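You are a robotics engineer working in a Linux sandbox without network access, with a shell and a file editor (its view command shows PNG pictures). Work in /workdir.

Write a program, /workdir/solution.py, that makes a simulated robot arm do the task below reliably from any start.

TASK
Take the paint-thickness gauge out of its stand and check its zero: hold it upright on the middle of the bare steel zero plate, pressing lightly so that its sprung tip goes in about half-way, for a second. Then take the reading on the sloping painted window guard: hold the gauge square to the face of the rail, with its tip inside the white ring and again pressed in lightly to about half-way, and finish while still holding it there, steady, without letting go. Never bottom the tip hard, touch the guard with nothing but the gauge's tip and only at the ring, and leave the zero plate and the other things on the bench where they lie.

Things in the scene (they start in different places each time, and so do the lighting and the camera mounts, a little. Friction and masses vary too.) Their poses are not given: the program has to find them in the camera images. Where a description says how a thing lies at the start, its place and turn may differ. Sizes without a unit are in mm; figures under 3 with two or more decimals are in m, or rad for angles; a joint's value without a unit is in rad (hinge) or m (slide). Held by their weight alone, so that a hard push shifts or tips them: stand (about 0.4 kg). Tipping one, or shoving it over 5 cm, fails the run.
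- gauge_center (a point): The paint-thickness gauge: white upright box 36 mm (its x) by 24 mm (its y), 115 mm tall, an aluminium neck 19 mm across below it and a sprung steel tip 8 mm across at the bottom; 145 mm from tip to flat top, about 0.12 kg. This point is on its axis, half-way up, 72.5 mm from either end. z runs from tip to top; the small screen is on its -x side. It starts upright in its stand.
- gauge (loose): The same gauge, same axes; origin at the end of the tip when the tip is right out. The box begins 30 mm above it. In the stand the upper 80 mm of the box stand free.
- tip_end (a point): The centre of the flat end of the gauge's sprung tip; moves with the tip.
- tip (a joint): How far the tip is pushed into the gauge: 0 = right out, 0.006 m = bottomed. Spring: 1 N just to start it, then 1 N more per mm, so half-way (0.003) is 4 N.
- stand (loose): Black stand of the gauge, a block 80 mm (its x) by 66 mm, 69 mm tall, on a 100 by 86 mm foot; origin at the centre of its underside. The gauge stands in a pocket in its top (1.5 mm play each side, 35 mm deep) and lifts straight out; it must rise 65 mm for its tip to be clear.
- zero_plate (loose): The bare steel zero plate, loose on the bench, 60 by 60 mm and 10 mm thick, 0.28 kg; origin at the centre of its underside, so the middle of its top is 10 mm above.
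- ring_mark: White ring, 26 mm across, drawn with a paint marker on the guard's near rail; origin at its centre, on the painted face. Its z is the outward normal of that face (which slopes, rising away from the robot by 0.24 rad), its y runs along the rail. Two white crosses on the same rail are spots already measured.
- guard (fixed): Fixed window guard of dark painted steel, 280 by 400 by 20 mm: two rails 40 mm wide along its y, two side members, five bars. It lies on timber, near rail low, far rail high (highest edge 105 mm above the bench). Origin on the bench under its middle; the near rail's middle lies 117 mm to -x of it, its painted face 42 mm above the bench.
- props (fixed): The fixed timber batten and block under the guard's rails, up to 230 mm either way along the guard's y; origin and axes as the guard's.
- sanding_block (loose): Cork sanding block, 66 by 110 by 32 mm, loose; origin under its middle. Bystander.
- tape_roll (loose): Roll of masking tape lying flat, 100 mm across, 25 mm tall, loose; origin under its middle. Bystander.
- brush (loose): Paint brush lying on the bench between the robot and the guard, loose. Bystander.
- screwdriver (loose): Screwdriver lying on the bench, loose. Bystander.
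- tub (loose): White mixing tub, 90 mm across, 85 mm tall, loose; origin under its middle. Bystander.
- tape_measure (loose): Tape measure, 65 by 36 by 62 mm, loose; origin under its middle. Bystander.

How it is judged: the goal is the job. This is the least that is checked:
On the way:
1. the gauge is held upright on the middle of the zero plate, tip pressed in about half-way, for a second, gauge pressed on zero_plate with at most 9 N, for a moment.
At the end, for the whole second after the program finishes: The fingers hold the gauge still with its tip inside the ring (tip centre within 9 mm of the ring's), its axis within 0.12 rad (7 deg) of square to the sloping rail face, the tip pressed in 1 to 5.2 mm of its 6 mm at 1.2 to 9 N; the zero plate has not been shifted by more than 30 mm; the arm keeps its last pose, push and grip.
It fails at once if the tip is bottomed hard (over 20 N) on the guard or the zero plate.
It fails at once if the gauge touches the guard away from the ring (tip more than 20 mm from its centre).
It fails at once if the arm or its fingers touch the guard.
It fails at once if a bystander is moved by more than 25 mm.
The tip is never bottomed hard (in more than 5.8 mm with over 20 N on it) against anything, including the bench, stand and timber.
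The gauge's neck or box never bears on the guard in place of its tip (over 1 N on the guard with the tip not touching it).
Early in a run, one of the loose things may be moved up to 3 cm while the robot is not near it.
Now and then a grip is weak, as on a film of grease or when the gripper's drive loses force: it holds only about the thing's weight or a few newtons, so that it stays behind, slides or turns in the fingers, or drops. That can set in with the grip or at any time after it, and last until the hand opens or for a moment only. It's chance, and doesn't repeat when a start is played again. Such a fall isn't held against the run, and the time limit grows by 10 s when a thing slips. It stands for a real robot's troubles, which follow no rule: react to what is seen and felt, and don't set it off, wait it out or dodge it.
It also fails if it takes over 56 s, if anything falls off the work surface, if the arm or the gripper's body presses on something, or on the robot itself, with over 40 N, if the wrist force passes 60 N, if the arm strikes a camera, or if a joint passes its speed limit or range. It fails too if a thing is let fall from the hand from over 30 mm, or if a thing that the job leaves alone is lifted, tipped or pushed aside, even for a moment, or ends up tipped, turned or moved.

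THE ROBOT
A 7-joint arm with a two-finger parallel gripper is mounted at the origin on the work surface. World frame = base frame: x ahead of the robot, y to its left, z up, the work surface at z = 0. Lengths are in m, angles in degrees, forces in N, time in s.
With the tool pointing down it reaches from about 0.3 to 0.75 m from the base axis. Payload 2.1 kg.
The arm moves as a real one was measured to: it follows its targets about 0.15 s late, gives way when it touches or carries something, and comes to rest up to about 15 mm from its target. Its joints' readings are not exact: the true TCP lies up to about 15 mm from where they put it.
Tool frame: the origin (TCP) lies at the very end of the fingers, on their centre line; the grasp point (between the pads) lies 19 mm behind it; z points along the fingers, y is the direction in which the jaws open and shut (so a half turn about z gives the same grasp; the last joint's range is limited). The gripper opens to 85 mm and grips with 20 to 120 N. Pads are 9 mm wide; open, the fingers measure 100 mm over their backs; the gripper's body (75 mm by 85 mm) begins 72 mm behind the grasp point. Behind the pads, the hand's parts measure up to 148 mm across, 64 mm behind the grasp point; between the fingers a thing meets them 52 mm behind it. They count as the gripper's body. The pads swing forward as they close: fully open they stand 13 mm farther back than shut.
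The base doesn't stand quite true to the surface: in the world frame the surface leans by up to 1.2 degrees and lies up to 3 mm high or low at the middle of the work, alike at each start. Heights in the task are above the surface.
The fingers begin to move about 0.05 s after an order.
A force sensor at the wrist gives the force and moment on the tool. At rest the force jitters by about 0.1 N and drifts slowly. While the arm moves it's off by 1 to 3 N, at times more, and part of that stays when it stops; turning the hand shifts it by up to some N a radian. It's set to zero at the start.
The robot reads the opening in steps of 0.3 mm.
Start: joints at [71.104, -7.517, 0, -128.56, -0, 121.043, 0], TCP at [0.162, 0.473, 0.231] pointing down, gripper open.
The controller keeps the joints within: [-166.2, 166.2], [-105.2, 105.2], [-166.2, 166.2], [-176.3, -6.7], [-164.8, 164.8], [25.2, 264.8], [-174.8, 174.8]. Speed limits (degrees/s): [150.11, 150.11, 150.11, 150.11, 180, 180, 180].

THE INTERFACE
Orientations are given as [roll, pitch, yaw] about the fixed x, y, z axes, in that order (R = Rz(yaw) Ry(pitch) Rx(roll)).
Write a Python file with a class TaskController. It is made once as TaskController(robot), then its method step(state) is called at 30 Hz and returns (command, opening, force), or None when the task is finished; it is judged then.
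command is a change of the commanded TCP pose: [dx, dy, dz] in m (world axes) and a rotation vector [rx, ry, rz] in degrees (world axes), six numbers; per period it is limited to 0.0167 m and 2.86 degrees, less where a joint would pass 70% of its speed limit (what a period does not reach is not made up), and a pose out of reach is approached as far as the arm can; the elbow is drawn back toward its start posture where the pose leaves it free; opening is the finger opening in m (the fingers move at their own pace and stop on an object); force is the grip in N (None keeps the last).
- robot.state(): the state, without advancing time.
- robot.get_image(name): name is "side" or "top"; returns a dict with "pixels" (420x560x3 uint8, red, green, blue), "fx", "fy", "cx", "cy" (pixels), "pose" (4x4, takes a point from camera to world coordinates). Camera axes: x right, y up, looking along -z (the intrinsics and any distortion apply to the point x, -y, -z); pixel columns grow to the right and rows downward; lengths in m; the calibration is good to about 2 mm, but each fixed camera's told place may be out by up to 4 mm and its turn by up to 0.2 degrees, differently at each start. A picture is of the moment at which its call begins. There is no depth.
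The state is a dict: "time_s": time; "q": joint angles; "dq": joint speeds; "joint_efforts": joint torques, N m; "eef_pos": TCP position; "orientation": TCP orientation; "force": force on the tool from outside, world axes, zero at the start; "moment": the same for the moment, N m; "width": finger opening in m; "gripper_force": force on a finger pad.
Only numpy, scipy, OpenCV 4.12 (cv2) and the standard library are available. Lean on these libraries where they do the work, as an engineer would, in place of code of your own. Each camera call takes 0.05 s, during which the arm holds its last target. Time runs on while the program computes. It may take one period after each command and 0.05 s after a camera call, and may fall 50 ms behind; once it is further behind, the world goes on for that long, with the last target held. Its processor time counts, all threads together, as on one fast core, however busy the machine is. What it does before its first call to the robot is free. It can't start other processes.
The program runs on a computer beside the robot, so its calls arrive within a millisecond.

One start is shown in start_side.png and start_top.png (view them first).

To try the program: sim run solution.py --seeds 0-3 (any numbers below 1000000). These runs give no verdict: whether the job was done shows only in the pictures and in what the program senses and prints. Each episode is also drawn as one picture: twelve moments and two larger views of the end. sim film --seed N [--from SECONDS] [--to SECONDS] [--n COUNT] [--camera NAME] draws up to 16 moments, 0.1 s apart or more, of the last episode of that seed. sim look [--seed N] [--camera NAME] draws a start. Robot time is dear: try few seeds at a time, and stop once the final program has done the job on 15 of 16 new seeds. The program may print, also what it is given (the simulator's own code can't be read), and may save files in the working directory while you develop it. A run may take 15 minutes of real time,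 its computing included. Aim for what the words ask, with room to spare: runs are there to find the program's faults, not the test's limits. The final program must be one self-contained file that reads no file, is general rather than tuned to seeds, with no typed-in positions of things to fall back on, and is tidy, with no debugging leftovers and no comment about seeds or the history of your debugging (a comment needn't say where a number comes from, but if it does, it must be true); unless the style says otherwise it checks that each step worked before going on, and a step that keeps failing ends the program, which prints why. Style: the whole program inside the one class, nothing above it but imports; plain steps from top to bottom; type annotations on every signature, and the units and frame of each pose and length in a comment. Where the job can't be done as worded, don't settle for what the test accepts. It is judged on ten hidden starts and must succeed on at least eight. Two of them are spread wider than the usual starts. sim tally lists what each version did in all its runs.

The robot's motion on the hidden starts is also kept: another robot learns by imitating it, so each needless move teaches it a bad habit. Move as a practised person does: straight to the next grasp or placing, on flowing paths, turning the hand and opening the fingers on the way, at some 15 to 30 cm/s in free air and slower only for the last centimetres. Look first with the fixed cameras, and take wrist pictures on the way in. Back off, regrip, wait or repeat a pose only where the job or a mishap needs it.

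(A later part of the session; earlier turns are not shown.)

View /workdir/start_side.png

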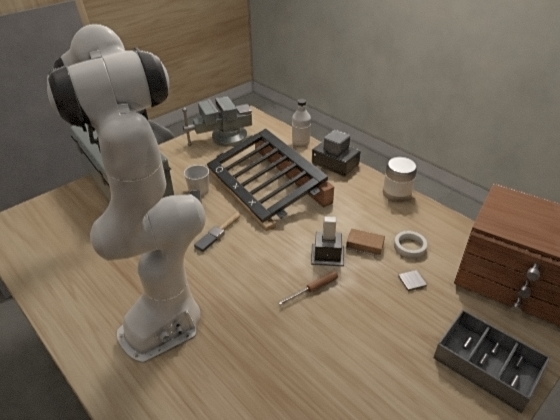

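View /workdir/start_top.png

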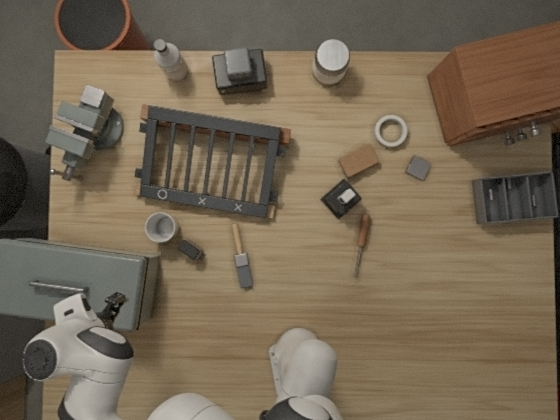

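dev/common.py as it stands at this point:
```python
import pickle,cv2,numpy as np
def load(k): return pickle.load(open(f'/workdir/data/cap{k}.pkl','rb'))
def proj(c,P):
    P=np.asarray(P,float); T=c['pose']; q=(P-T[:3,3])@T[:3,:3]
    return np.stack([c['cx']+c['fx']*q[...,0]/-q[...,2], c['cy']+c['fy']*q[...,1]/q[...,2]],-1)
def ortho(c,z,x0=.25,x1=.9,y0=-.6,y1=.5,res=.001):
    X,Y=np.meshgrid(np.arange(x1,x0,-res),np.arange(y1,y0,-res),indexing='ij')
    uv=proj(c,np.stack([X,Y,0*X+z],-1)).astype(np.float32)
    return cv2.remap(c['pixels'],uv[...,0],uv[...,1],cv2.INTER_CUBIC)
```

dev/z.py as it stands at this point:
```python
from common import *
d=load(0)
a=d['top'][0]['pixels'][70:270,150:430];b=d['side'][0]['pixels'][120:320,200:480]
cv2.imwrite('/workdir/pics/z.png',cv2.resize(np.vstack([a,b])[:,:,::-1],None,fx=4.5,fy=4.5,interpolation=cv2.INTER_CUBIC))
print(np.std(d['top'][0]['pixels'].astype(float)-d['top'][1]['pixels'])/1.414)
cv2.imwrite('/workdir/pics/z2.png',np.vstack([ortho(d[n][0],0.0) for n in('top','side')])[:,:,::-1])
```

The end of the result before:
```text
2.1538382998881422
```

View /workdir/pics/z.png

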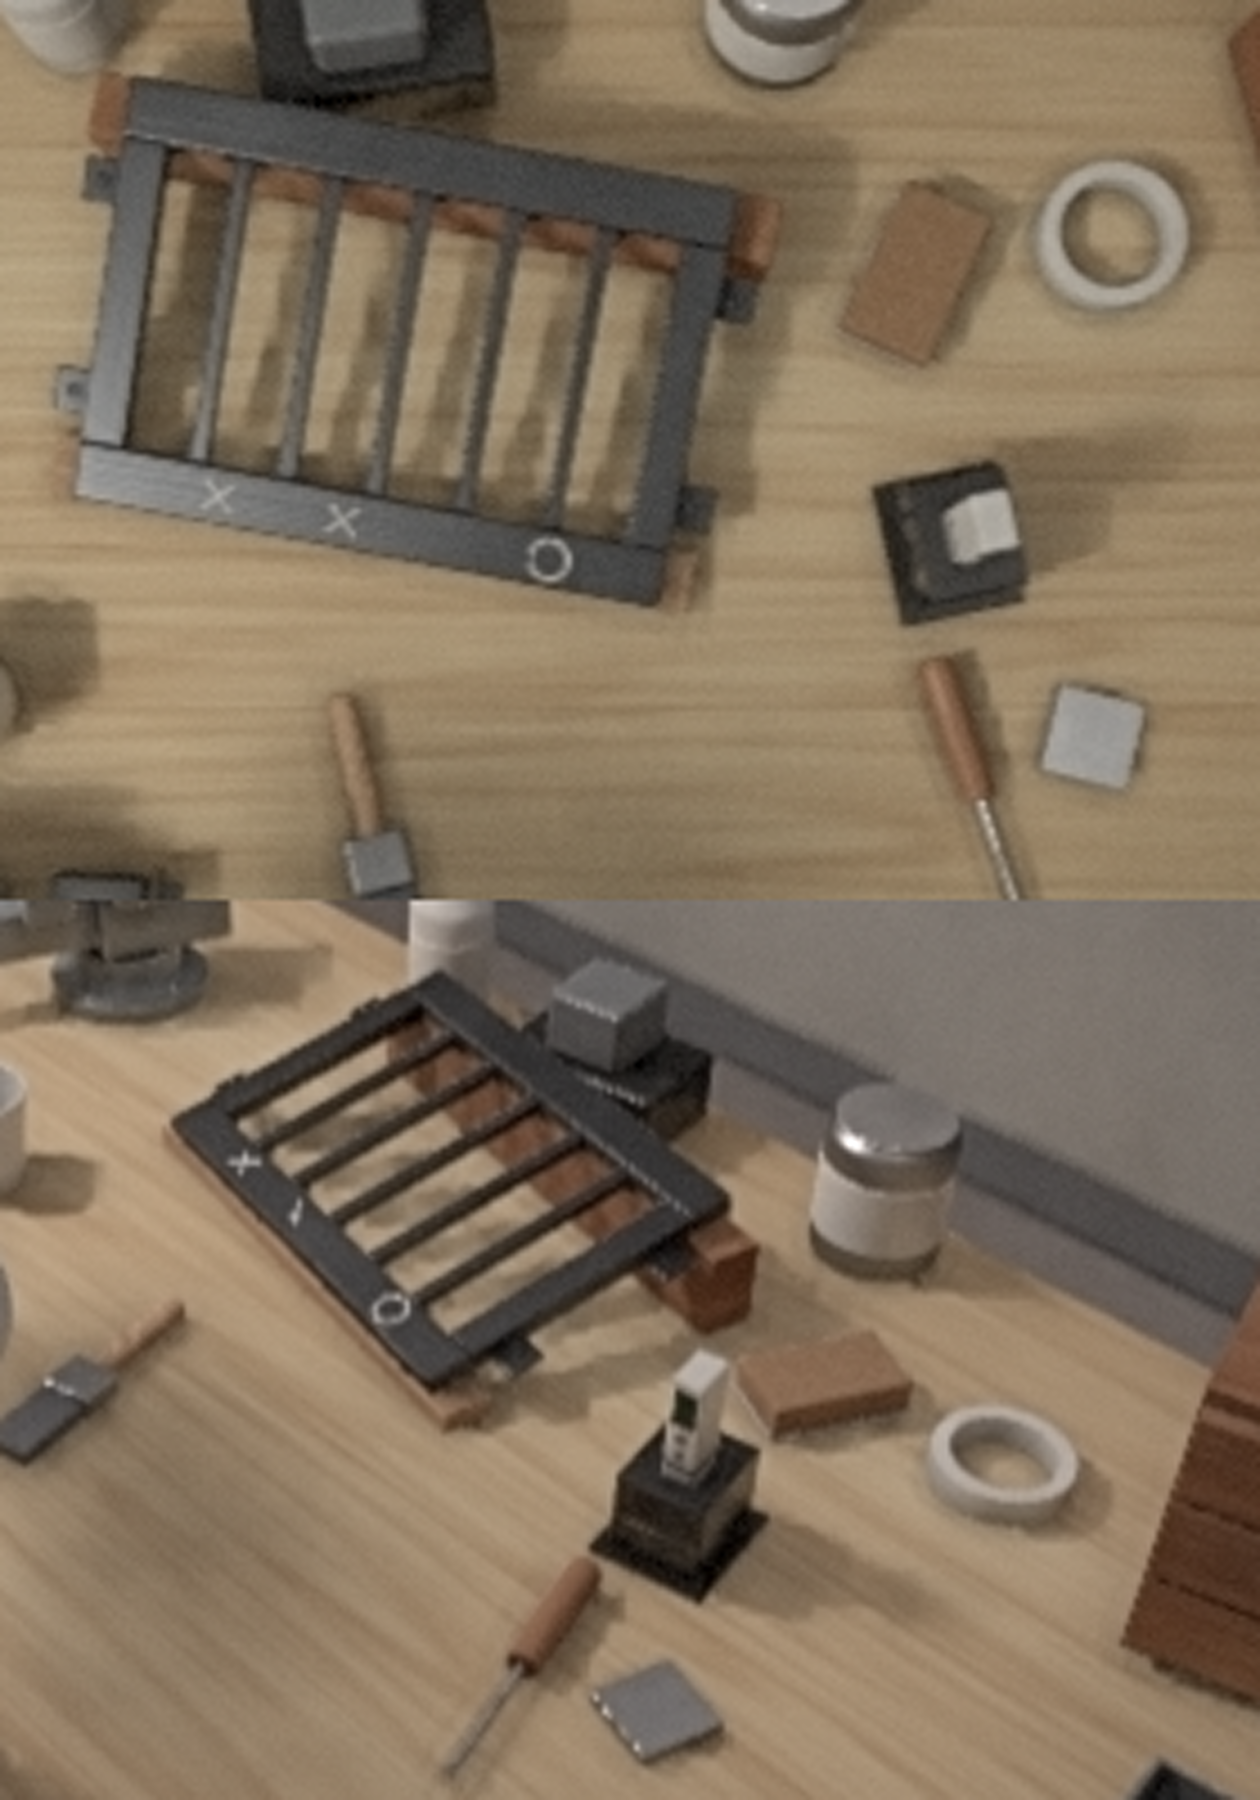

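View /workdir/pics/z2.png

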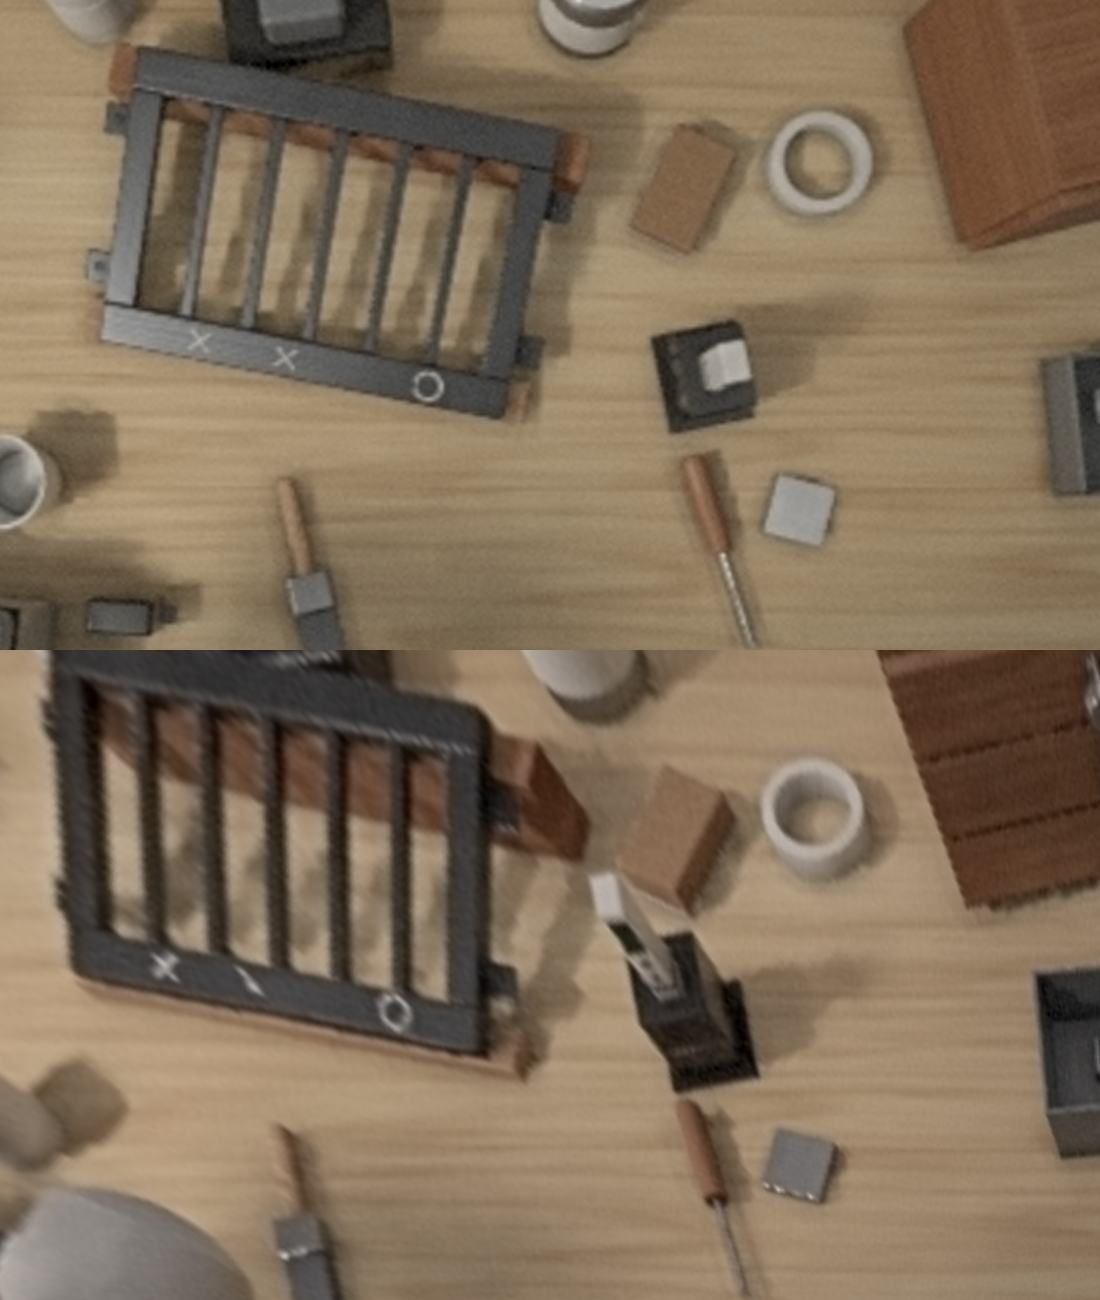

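```bash
cd /workdir; cat > dev/z.py <<'E'
from common import *
out=[]
for k in (0,2,3,6,7,10,14,15):
    d=load(k); row=[]
    for n in('top','side'):
        o=ortho(d[n][0],0.01,res=.0025).astype(np.float32)
        ch=(o[...,0]-o[...,2])/(o.sum(-1)/3+10)
        row+= [o[...,::-1].astype(np.uint8), cv2.cvtColor(np.clip(ch*400+40,0,255).astype(np.uint8),cv2.COLOR_GRAY2BGR)]
    out.append(np.hstack(row))
cv2.imwrite('/workdir/pics/z.png',np.vstack(out))
E
python3 dev/z.py
```

View /workdir/pics/z.png

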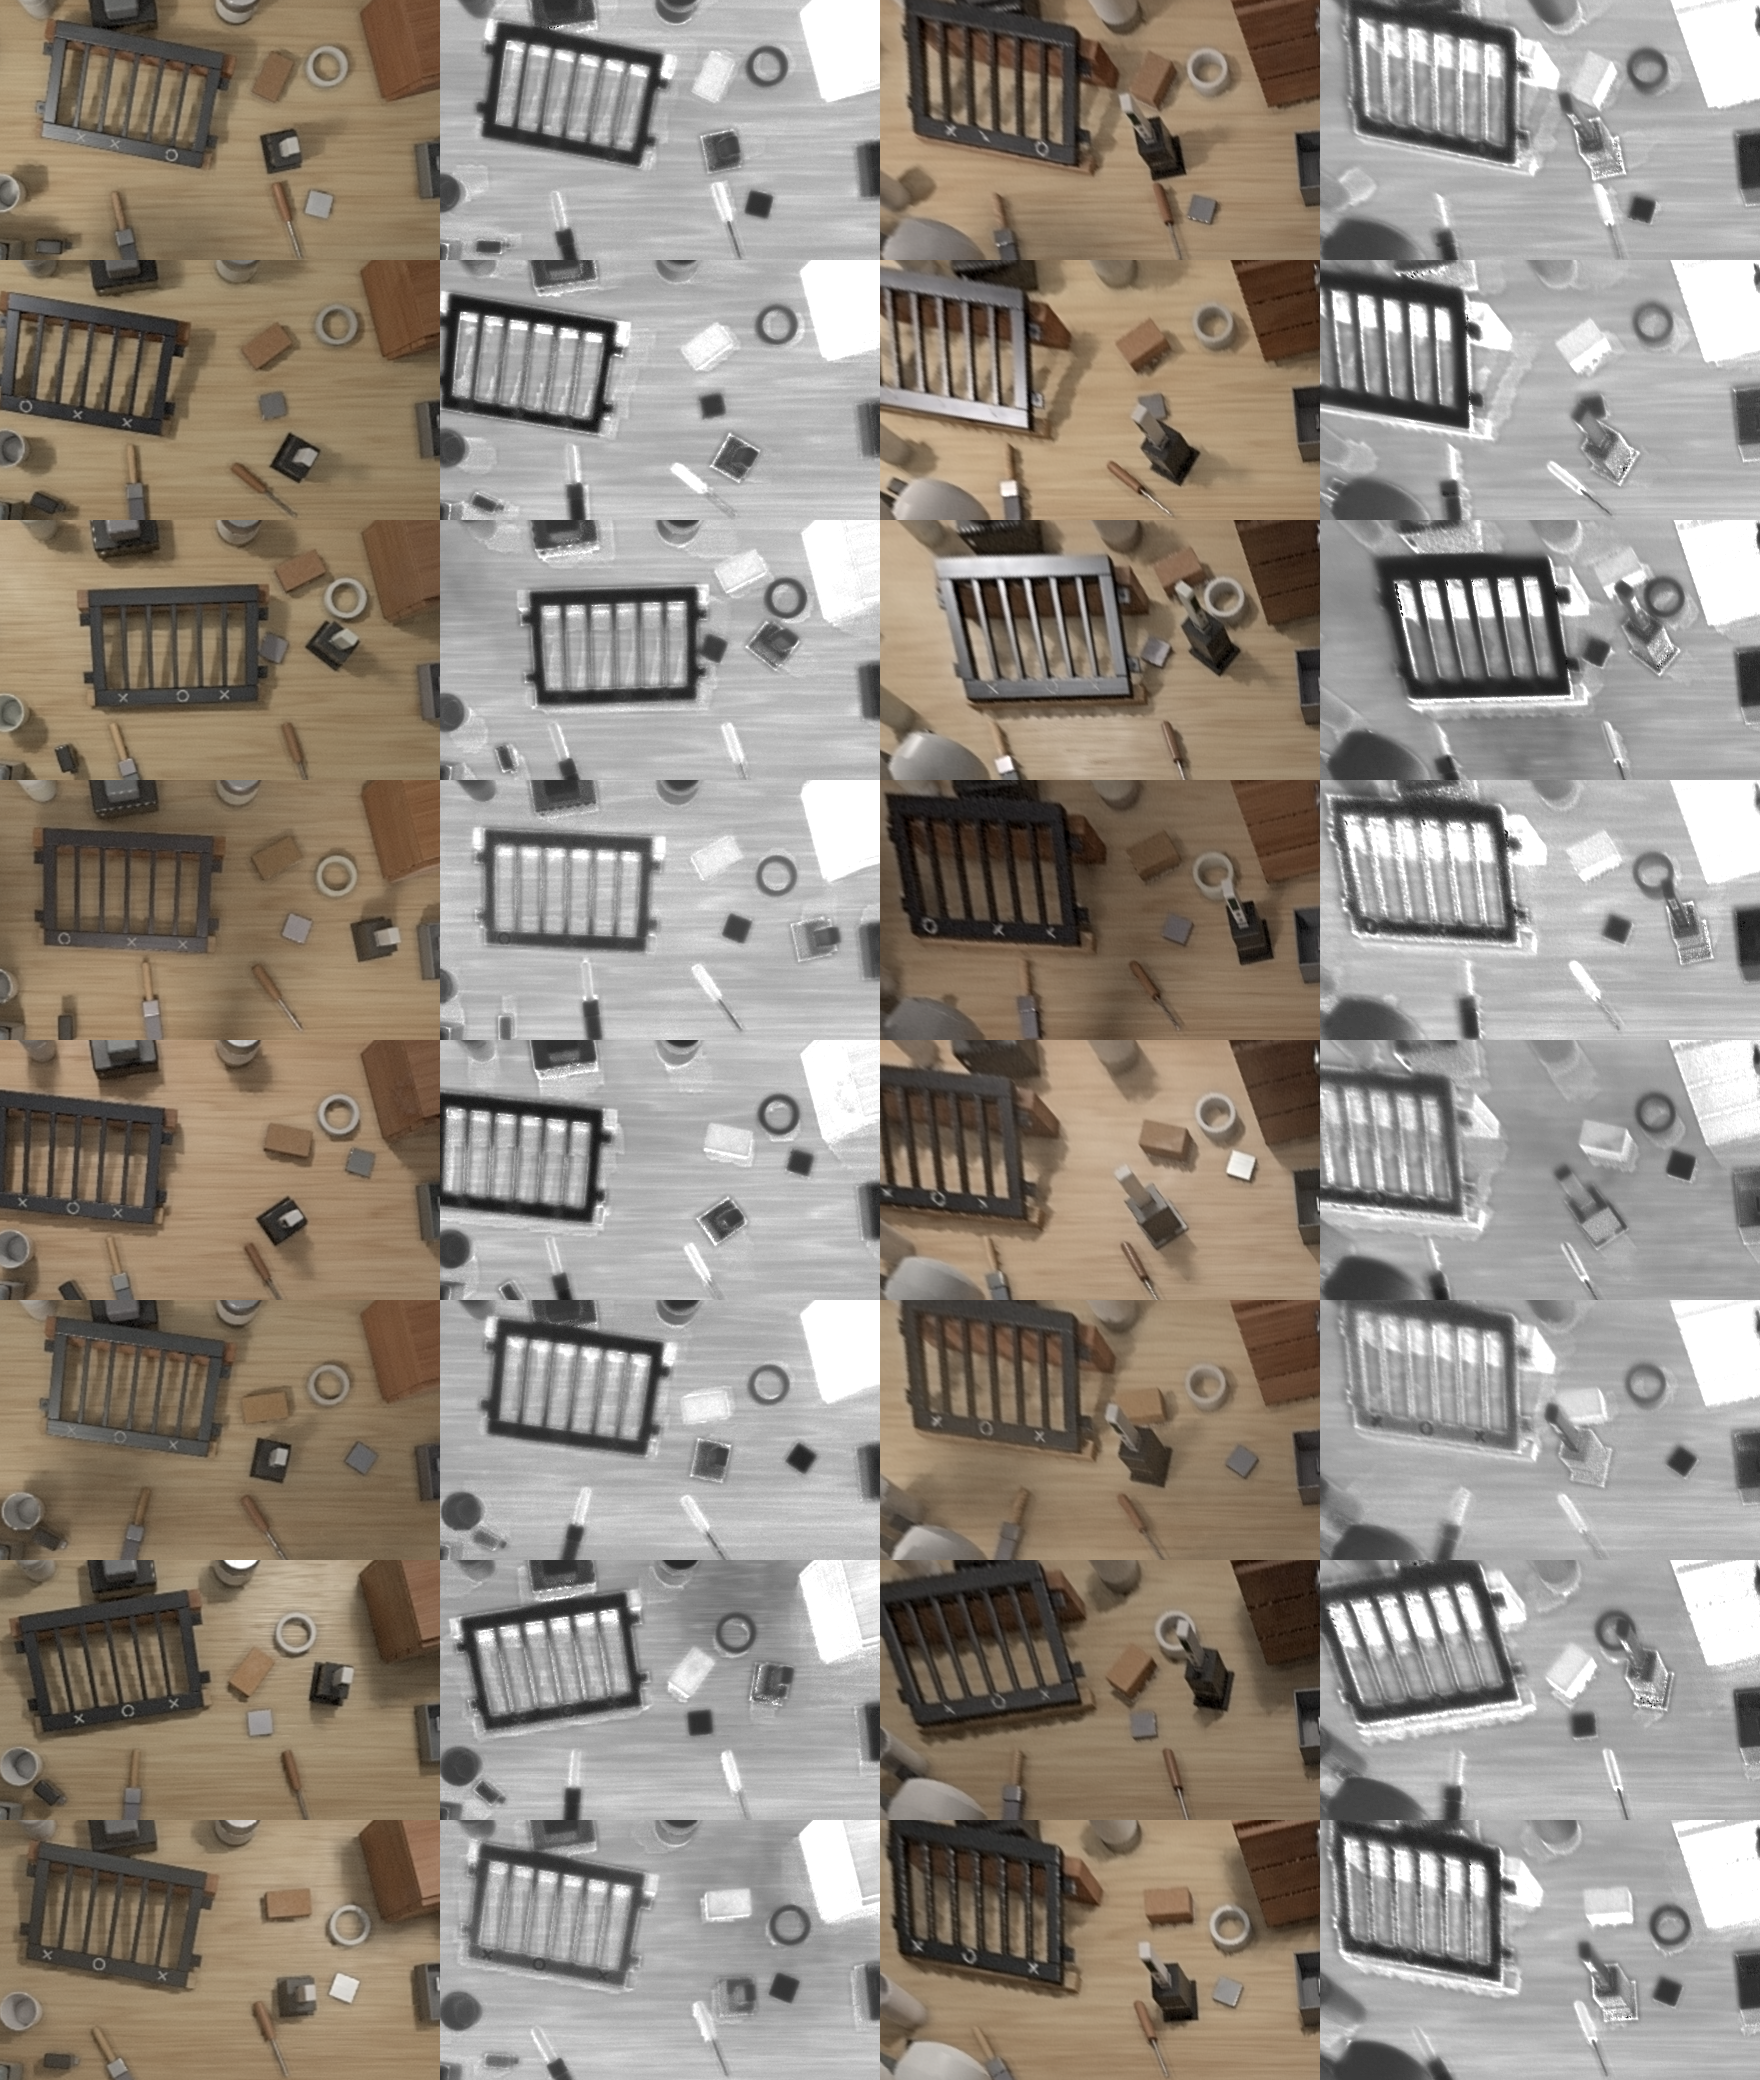

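```bash
cd /workdir; cat > dev/vis.py <<'E'
import cv2, numpy as np
from scipy.spatial.transform import Rotation as Rot
class V:
    SLOPE=0.24
    GAUGE=[((-.018,-.012,.030),(.018,.012,.145))]
    STAND=[((-.05,-.043,0),(.05,.043,.006)),((-.04,-.033,.006),(.04,.033,.069)),((-.018,-.012,.069),(.018,.012,.149))]
    PLATE=[((-.03,-.03,0),(.03,.03,.01))]
    GUARD=[((-.02,-.2,-.02),(.02,.2,0)),((.22,-.2,-.02),(.26,.2,0)),((.02,-.2,-.02),(.22,-.17,0)),((.02,.17,-.02),(.22,.2,0))]
    def prep(s,c):
        rgb=c['pixels'].astype(np.float32); c=dict(c)
        lum=rgb.mean(-1); warm=rgb[...,0]-rgb[...,2]
        wl,ww=np.median(lum[120:300:3,180:450:3]),np.median(warm[120:300:3,180:450:3])
        c['light']=lum/wl
        c['grey']=np.clip((0.8-warm/ww/np.maximum(lum/wl,0.75))/0.4,0,1)
        c['edge']=np.dstack([lum/wl,0.6*warm/ww])
        return c
    def project(s,c,P):
        q=(P-c['pose'][:3,3])@c['pose'][:3,:3]
        return np.stack([c['cx']-c['fx']*q[...,0]/q[...,2],c['cy']+c['fy']*q[...,1]/q[...,2]],-1)
    def sample(s,im,uv):
        return cv2.remap(im,uv.astype(np.float32),None,cv2.INTER_LINEAR,borderMode=cv2.BORDER_REPLICATE)
    def grid(s,x0,x1,y0,y1,res):
        X,Y=np.meshgrid(np.arange(x0,x1,res),np.arange(y0,y1,res),indexing='ij')
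        return np.stack([X,Y,0*X],-1)
    def plan(s,c,key,G,z): return s.sample(c[key],s.project(c,G+[0,0,z]))
    def rect(s,hx,hy,yaw,res,n):
        u,v=np.mgrid[-n:n+1,-n:n+1]*res; c,sn=np.cos(yaw),np.sin(yaw)
        d=np.maximum(abs(c*u+sn*v)-hx,abs(c*v-sn*u)-hy)
        return np.clip(.5-d/res,0,1).astype(np.float32)
    def mean(s,im,k): return cv2.filter2D(im,-1,k/k.sum())
    def pose(s,p,yaw,pitch=0.):
        T=np.eye(4);T[:3,:3]=Rot.from_euler('yz',[pitch,yaw]).as_matrix();T[:3,3]=p;return T
    def outline(s,c,boxes,T,blockers=()):
        eye=(c['pose'][:3,3]-T[:3,3])@T[:3,:3]; B=np.array(boxes,float); segs=[]
        for lo,hi in B:
            for ax in range(3):
                a,b=(ax+1)%3,(ax+2)%3
                n=int(np.clip(round((hi[ax]-lo[ax])/.014),1,8))
                if hi[ax]-lo[ax]<.011: continue
                t=lo[ax]+(hi[ax]-lo[ax])*(.05+.9*(np.arange(n*4)+.5)/(n*4))
                for va in(lo[a],hi[a]):
                    for vb in(lo[b],hi[b]):
                        p=np.empty((n*4,3));p[:,ax]=t;p[:,a]=va;p[:,b]=vb;segs.append(p.reshape(n,4,3))
        S=np.concatenate(segs); B=np.array(list(boxes)+list(blockers),float)
        mid=S.mean(1)[:,None]; ray=eye-mid
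        t0=(B[:,0]+2e-4-mid)/ray;t1=(B[:,1]-2e-4-mid)/ray
        tin=np.minimum(t0,t1).max(-1);tout=np.maximum(t0,t1).min(-1)
        vis=~((tout>np.maximum(tin,0))).any(1)
        return S[vis]@T[:3,:3].T+T[:3,3]
    def fit(s,c,boxes,T,moves,blockers=()):
        """moves: list of (twist6 about T origin, n) each step"""
        S=s.outline(c,boxes,T,blockers); uv=s.project(c,S)
        d=uv[:,-1]-uv[:,0]; L=np.linalg.norm(d,axis=1); nrm=np.stack([-d[:,1],d[:,0]],1)/L[:,None]
        mid=S.mean(1); tw=np.array([m[0] for m in moves],float)
        moved=mid+tw[:,None,:3]+np.cross(tw[:,None,3:],mid-T[:3,3])
        J=((s.project(c,moved)-s.project(c,mid))*nrm).sum(-1)
        steps=np.stack(np.meshgrid(*[np.arange(-m[1],m[1]+1) for m in moves],indexing='ij'),-1).reshape(-1,len(moves))
        idx=np.rint(steps@J*8).astype(int); R=abs(idx).max()
        off=np.arange(-R-5,R+6)/8
        prof=s.sample(c['edge'],(uv[:,:,None]+off[:,None]*nrm[:,None,None]).reshape(-1,len(off),2)).reshape(len(S),4,-1,2).mean(1)
        g=np.linalg.norm(prof[:,10:]-prof[:,:-10],axis=-1); g=g/(g+.25)
        w=np.minimum(L,5);w/=w.sum()
        sc=g[np.arange(len(S)),idx+R]@w
        top=np.exp((sc-sc.max())/.003); best=sc.argmax(); top*=(abs(steps-steps[best]).max(1)<=3)
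        m=(top@steps/top.sum())@tw
        T=T.copy();T[:3,3]+=m[:3];T[:3,:3]=Rot.from_rotvec(m[3:]).as_matrix()@T[:3,:3]
        return T,sc[best]
    def flat(s,c,boxes,T,reach,turn):
        T,_=s.fit(c,boxes,T,[((reach/8,0,0,0,0,0),8),((0,reach/8,0,0,0,0),8),((0,0,0,0,0,turn/4),4)])
        return s.fit(c,boxes,T,[((5e-4,0,0,0,0,0),5),((0,5e-4,0,0,0,0),5),((0,0,0,0,0,turn/16),4)])
    def guard(s,top,side):
        res=.006;G=s.grid(.2,1.,-.4,.7,res);im=s.plan(top,'grey',G,.07);best=(-9,)
        for yaw in np.radians(np.arange(-39,40,3)):
            o,i,b=(s.rect(.136+m,.2+m,yaw,res,46) for m in(0,-.035,.02))
            sc=cv2.filter2D(im,-1,(o-i)/(o-i).sum()-.5*i/i.sum()-.5*(b-o)/(b-o).sum())
            if sc.max()>best[0]:best=(sc.max(),G.reshape(-1,3)[sc.argmax()],yaw)
        sc,p,yaw=best
        T=s.pose(p+[-.117*np.cos(yaw),-.117*np.sin(yaw),.042],yaw,-s.SLOPE)
        T,a=s.flat(top,s.GUARD,T,.016,.04);T2,b=s.flat(side,s.GUARD,T,.016,.012)
        return T,T2,(sc,a,b)
    def stand(s,top,side):
        res=.004;G=s.grid(.2,.85,-.65,.3,res)
        disc=lambda r:cv2.getStructuringElement(cv2.MORPH_ELLIPSE,(2*r+1,2*r+1)).astype(np.float32)
        ring=lambda a,b:disc(b)-np.pad(disc(a),b-a)
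        sc=0
        for c in(top,side):
            c['white']=np.clip((c['light']-.55)*3,0,1)*c['grey'];c['dark']=np.clip((.85-c['light'])*3,0,1)*c['grey']
            sc=sc+s.mean(s.plan(c,'white',G,.149),disc(2))+s.mean(s.plan(c,'dark',G,.069),ring(5,8))+s.mean(s.plan(c,'dark',G,.02),disc(9))
        sc=sc-s.mean(s.plan(top,'grey',G,.03),ring(19,23))
        p=G.reshape(-1,3)[sc.argmax()]
        fits=[]
        for yaw in np.radians(np.arange(-90,90,15)):
            T,a=s.flat(top,s.STAND,s.pose(p,yaw),.012,.14);T2,b=s.flat(side,s.STAND,T,.014,.06)
            fits.append((a+b,T,T2))
        fits.sort(key=lambda f:-f[0])
        return fits[0][1],fits[0][2],(sc.max(),[round(f[0],2) for f in fits[:5]])
    def plate(s,top,side):
        res=.004;G=s.grid(.2,.85,-.65,.3,res);best=(-9,)
        im=[s.plan(c,'grey',G,.008) for c in(top,side)]
        for yaw in np.radians(np.arange(0,90,15)):
            i,o,b=(s.rect(.03+m,.03+m,yaw,res,17) for m in(-.002,.004,.016))
            sc=cv2.filter2D(.6*im[0]+.4*im[1],-1,i/i.sum()-(b-o)/(b-o).sum())
            if sc.max()>best[0]:best=(sc.max(),G.reshape(-1,3)[sc.argmax()],yaw,sc)
        sc,p,yaw,m=best
        sec=m[np.linalg.norm(G-p,axis=-1)>.05].max()
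        T,a=s.flat(top,s.PLATE,s.pose(p,yaw),.008,.16);T2,b=s.flat(side,s.PLATE,T,.014,.06)
        return T,T2,(sc,sec,a,b)
E
cat > dev/t1.py <<'E'
from common import *; from vis import *; import time
v=V(); np.set_printoptions(precision=1,suppress=True); tiles=[]
for k in range(16):
    d=load(k);t=time.time(); top,side=v.prep(d['top'][0]),v.prep(d['side'][0])
    R=[(v.GUARD,v.guard(top,side)),(v.STAND,v.stand(top,side)),(v.PLATE,v.plate(top,side))]
    print(k,round(time.time()-t,2))
    for b,(T,T2,sc) in R: print('   ',T[:2,3]*1000,(T2-T)[:2,3]*1000,np.degrees([np.arctan2(A[1,0],A[0,0]) for A in(T,T2)]),' '.join(str(np.round(x,2)).replace('np.float64','') if np.isscalar(x) else str([float(i) for i in x]) for x in sc))
    row=[]
    for b,r in R[1:]:
      for j,c in enumerate((top,side)):
        im=cv2.resize(c['pixels'][:,:,::-1],None,fx=3,fy=3,interpolation=cv2.INTER_CUBIC)
        for p in v.project(c,v.outline(c,b,r[j])).reshape(-1,2)[::2]: im[int(p[1]*3+1.5),int(p[0]*3+1.5)]=(0,255,0)
        u=(v.project(c,r[j][:3,3]+[0,0,.06*(b is v.STAND)])*3).astype(int)
        row.append(cv2.getRectSubPix(im,(220,220),tuple(map(float,u))))
    tiles.append(np.hstack(row))
cv2.imwrite('/workdir/pics/z.png',np.vstack([np.hstack(tiles[i:i+2]) for i in range(0,16,2)]))
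E
python3 dev/t1.py
```

View /workdir/pics/z.png

```text
0 0.24
    [534.5 193.3] [-13.7  -8. ] [-11.5 -11.7] 0.67 0.41 0.44
    [851.8 164.5] [ -3.6 -15.4] [-80.4 -80.1] 4.74 [0.39, 0.39, 0.38, 0.38, 0.37]
    [ 390.1 -297.5] [-10.6  -5. ] [75.4 75.2] 0.89 0.61 0.51 0.49
1 0.23
    [476.  249.2] [ -8.  -17.1] [10.3  9.7] 0.65 0.42 0.43
    [838.3 225.8] [ 7.  -7.6] [-67.7 -70.6] 5.27 [0.47, 0.47, 0.46, 0.45, 0.45]
    [ 478.7 -123.3] [ -0.2 -16.2] [8.2 9.2] 0.82 0.58 0.38 0.49
2 0.25
    [511.5 296.7] [-0.7  5.3] [-9.9 -9.5] 0.63 0.45 0.52
    [ 407.2 -235.9] [-3.2  1.6] [-29.7 -30.8] 4.96 [0.94, 0.91, 0.89, 0.69, 0.67]
    [ 538.7 -178.7] [-3.9 -3.9] [12.8 13.1] 0.83 0.6 0.36 0.35
3 0.23
    [460.  61.] [-4. -2.] [1.4 1.2] 0.68 0.42 0.56
    [834.9 195.2] [-15.8   2.2] [-8.  -9.6] 5.05 [0.46, 0.46, 0.45, 0.45, 0.45]
    [ 583.5 -181.6] [-9.7 -5.3] [64.5 63.6] 0.77 0.54 0.33 0.53
4 0.23
    [549.6 203.3] [-7.2 -0.9] [ -9.9 -10. ] 0.64 0.35 0.35
    [858.4 148.5] [12.  -9.6] [ 7.9 10. ] 4.23 [0.38, 0.36, 0.35, 0.34, 0.34]
    [ 591.7 -333. ] [-3.2 -2.6] [73.1 69.7] 0.88 0.59 0.4 0.48
5 0.24
    [538.9 216. ] [-0.3  1.2] [-4.9 -5.2] 0.64 0.41 0.44
    [862.1 196.7] [11.2 -9.9] [83.  85.8] 4.78 [0.36, 0.36, 0.35, 0.35, 0.35]
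    [ 423.3 -341.7] [-5.3 -1.8] [40.2 38.9] 0.95 0.63 0.42 0.5
6 0.25
    [495.2 184.4] [3.4 2.3] [-3.1 -3.3] 0.72 0.37 0.42
    [851.  202.9] [-10.1  12.9] [-81. -83.] 5.4 [0.39, 0.38, 0.38, 0.37, 0.37]
    [ 529.8 -242.4] [0.4 1.3] [68.9 68.7] 0.94 0.56 0.5 0.47
7 0.23
    [478.7 312.6] [-5.3  4. ] [-6.3 -6.5] 0.66 0.37 0.39
    [861.5 189.1] [-13.6  -5.5] [10.9  8.1] 5.29 [0.35, 0.35, 0.34, 0.34, 0.33]
    [ 598.4 -398.9] [-10.3  -3.1] [74.3 73. ] 0.94 0.58 0.39 0.62
8 0.25
    [429.4 199.4] [-10.8 -10.1] [6.1 6.1] 0.71 0.39 0.37
    [862.2 154.3] [-6.3 -7.9] [-82.1 -83.7] 4.91 [0.45, 0.45, 0.44, 0.43, 0.41]
    [433.1 -90.6] [-7.7 -7.1] [54.9 53.2] 0.87 0.56 0.5 0.46
9 0.25
    [476.  231.5] [-17.3  -0.3] [1.6 1.6] 0.71 0.43 0.41
    [838.3 201.8] [-16.   15.6] [67.  69.2] 4.87 [0.38, 0.37, 0.36, 0.36, 0.36]
    [ 418.2 -385.7] [-14.3   2.7] [63.9 65.9] 0.87 0.57 0.42 0.45
10 0.25
    [551.8 181. ] [-5.9  2.1] [-8.8 -8.5] 0.67 0.4 0.37
    [860.5 144.3] [13.2 -5.9] [20.6 17.4] 4.98 [0.36, 0.36, 0.35, 0.35, 0.35]
    [ 509.4 -401.7] [-9.  -0.9] [56.1 55. ] 0.95 0.54 0.42 0.44
11 0.23
    [440.9 260.9] [4.7 1.8] [-11.1 -10.9] 0.71 0.37 0.35
    [861.9 151.2] [ 4.9 -6.7] [5.5 8.3] 4.4 [0.48, 0.48, 0.47, 0.45, 0.45]
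    [ 441.3 -440.4] [2.9 1.2] [55.5 54.7] 0.95 0.54 0.4 0.45
12 0.24
    [408.7 210.4] [-10.    0.7] [-7.8 -7.5] 0.68 0.43 0.43
    [ 599.5 -283.9] [-9.6 -1.6] [-29.1 -29.6] 4.21 [0.91, 0.87, 0.86, 0.69, 0.68]
    [496.4 -68.3] [-8.8  0.6] [27.9 26.8] 0.87 0.53 0.46 0.49
13 0.23
    [549.8 222.7] [-12.4  -3.6] [-5.7 -6.2] 0.64 0.39 0.47
    [ 436.6 -207.6] [-10.9  -4.2] [39.5 39.6] 4.73 [0.92, 0.92, 0.75, 0.69, 0.65]
    [ 576.8 -274. ] [-14.1  -2.1] [48.2 46.8] 0.85 0.58 0.4 0.46
14 0.23
    [519.5 191.7] [-2.  -6.7] [9.1 8.6] 0.62 0.37 0.42
    [851.6 168.4] [ 15.3 -15.8] [-79.2 -78.2] 4.98 [0.44, 0.44, 0.41, 0.39, 0.39]
    [ 495.2 -151.2] [-4.5 -5. ] [5.9 4.5] 0.9 0.59 0.5 0.5
15 0.23
    [534.5 230.6] [-9.5 -9. ] [-10.9 -11.2] 0.67 0.33 0.41
    [854.7 151. ] [ -5.6 -15.1] [-6.5 -3.6] 4.89 [0.4, 0.4, 0.38, 0.38, 0.37]
    [ 481.8 -360.9] [-8.5 -6.8] [68.6 68.8] 0.87 0.51 0.64 0.52
```

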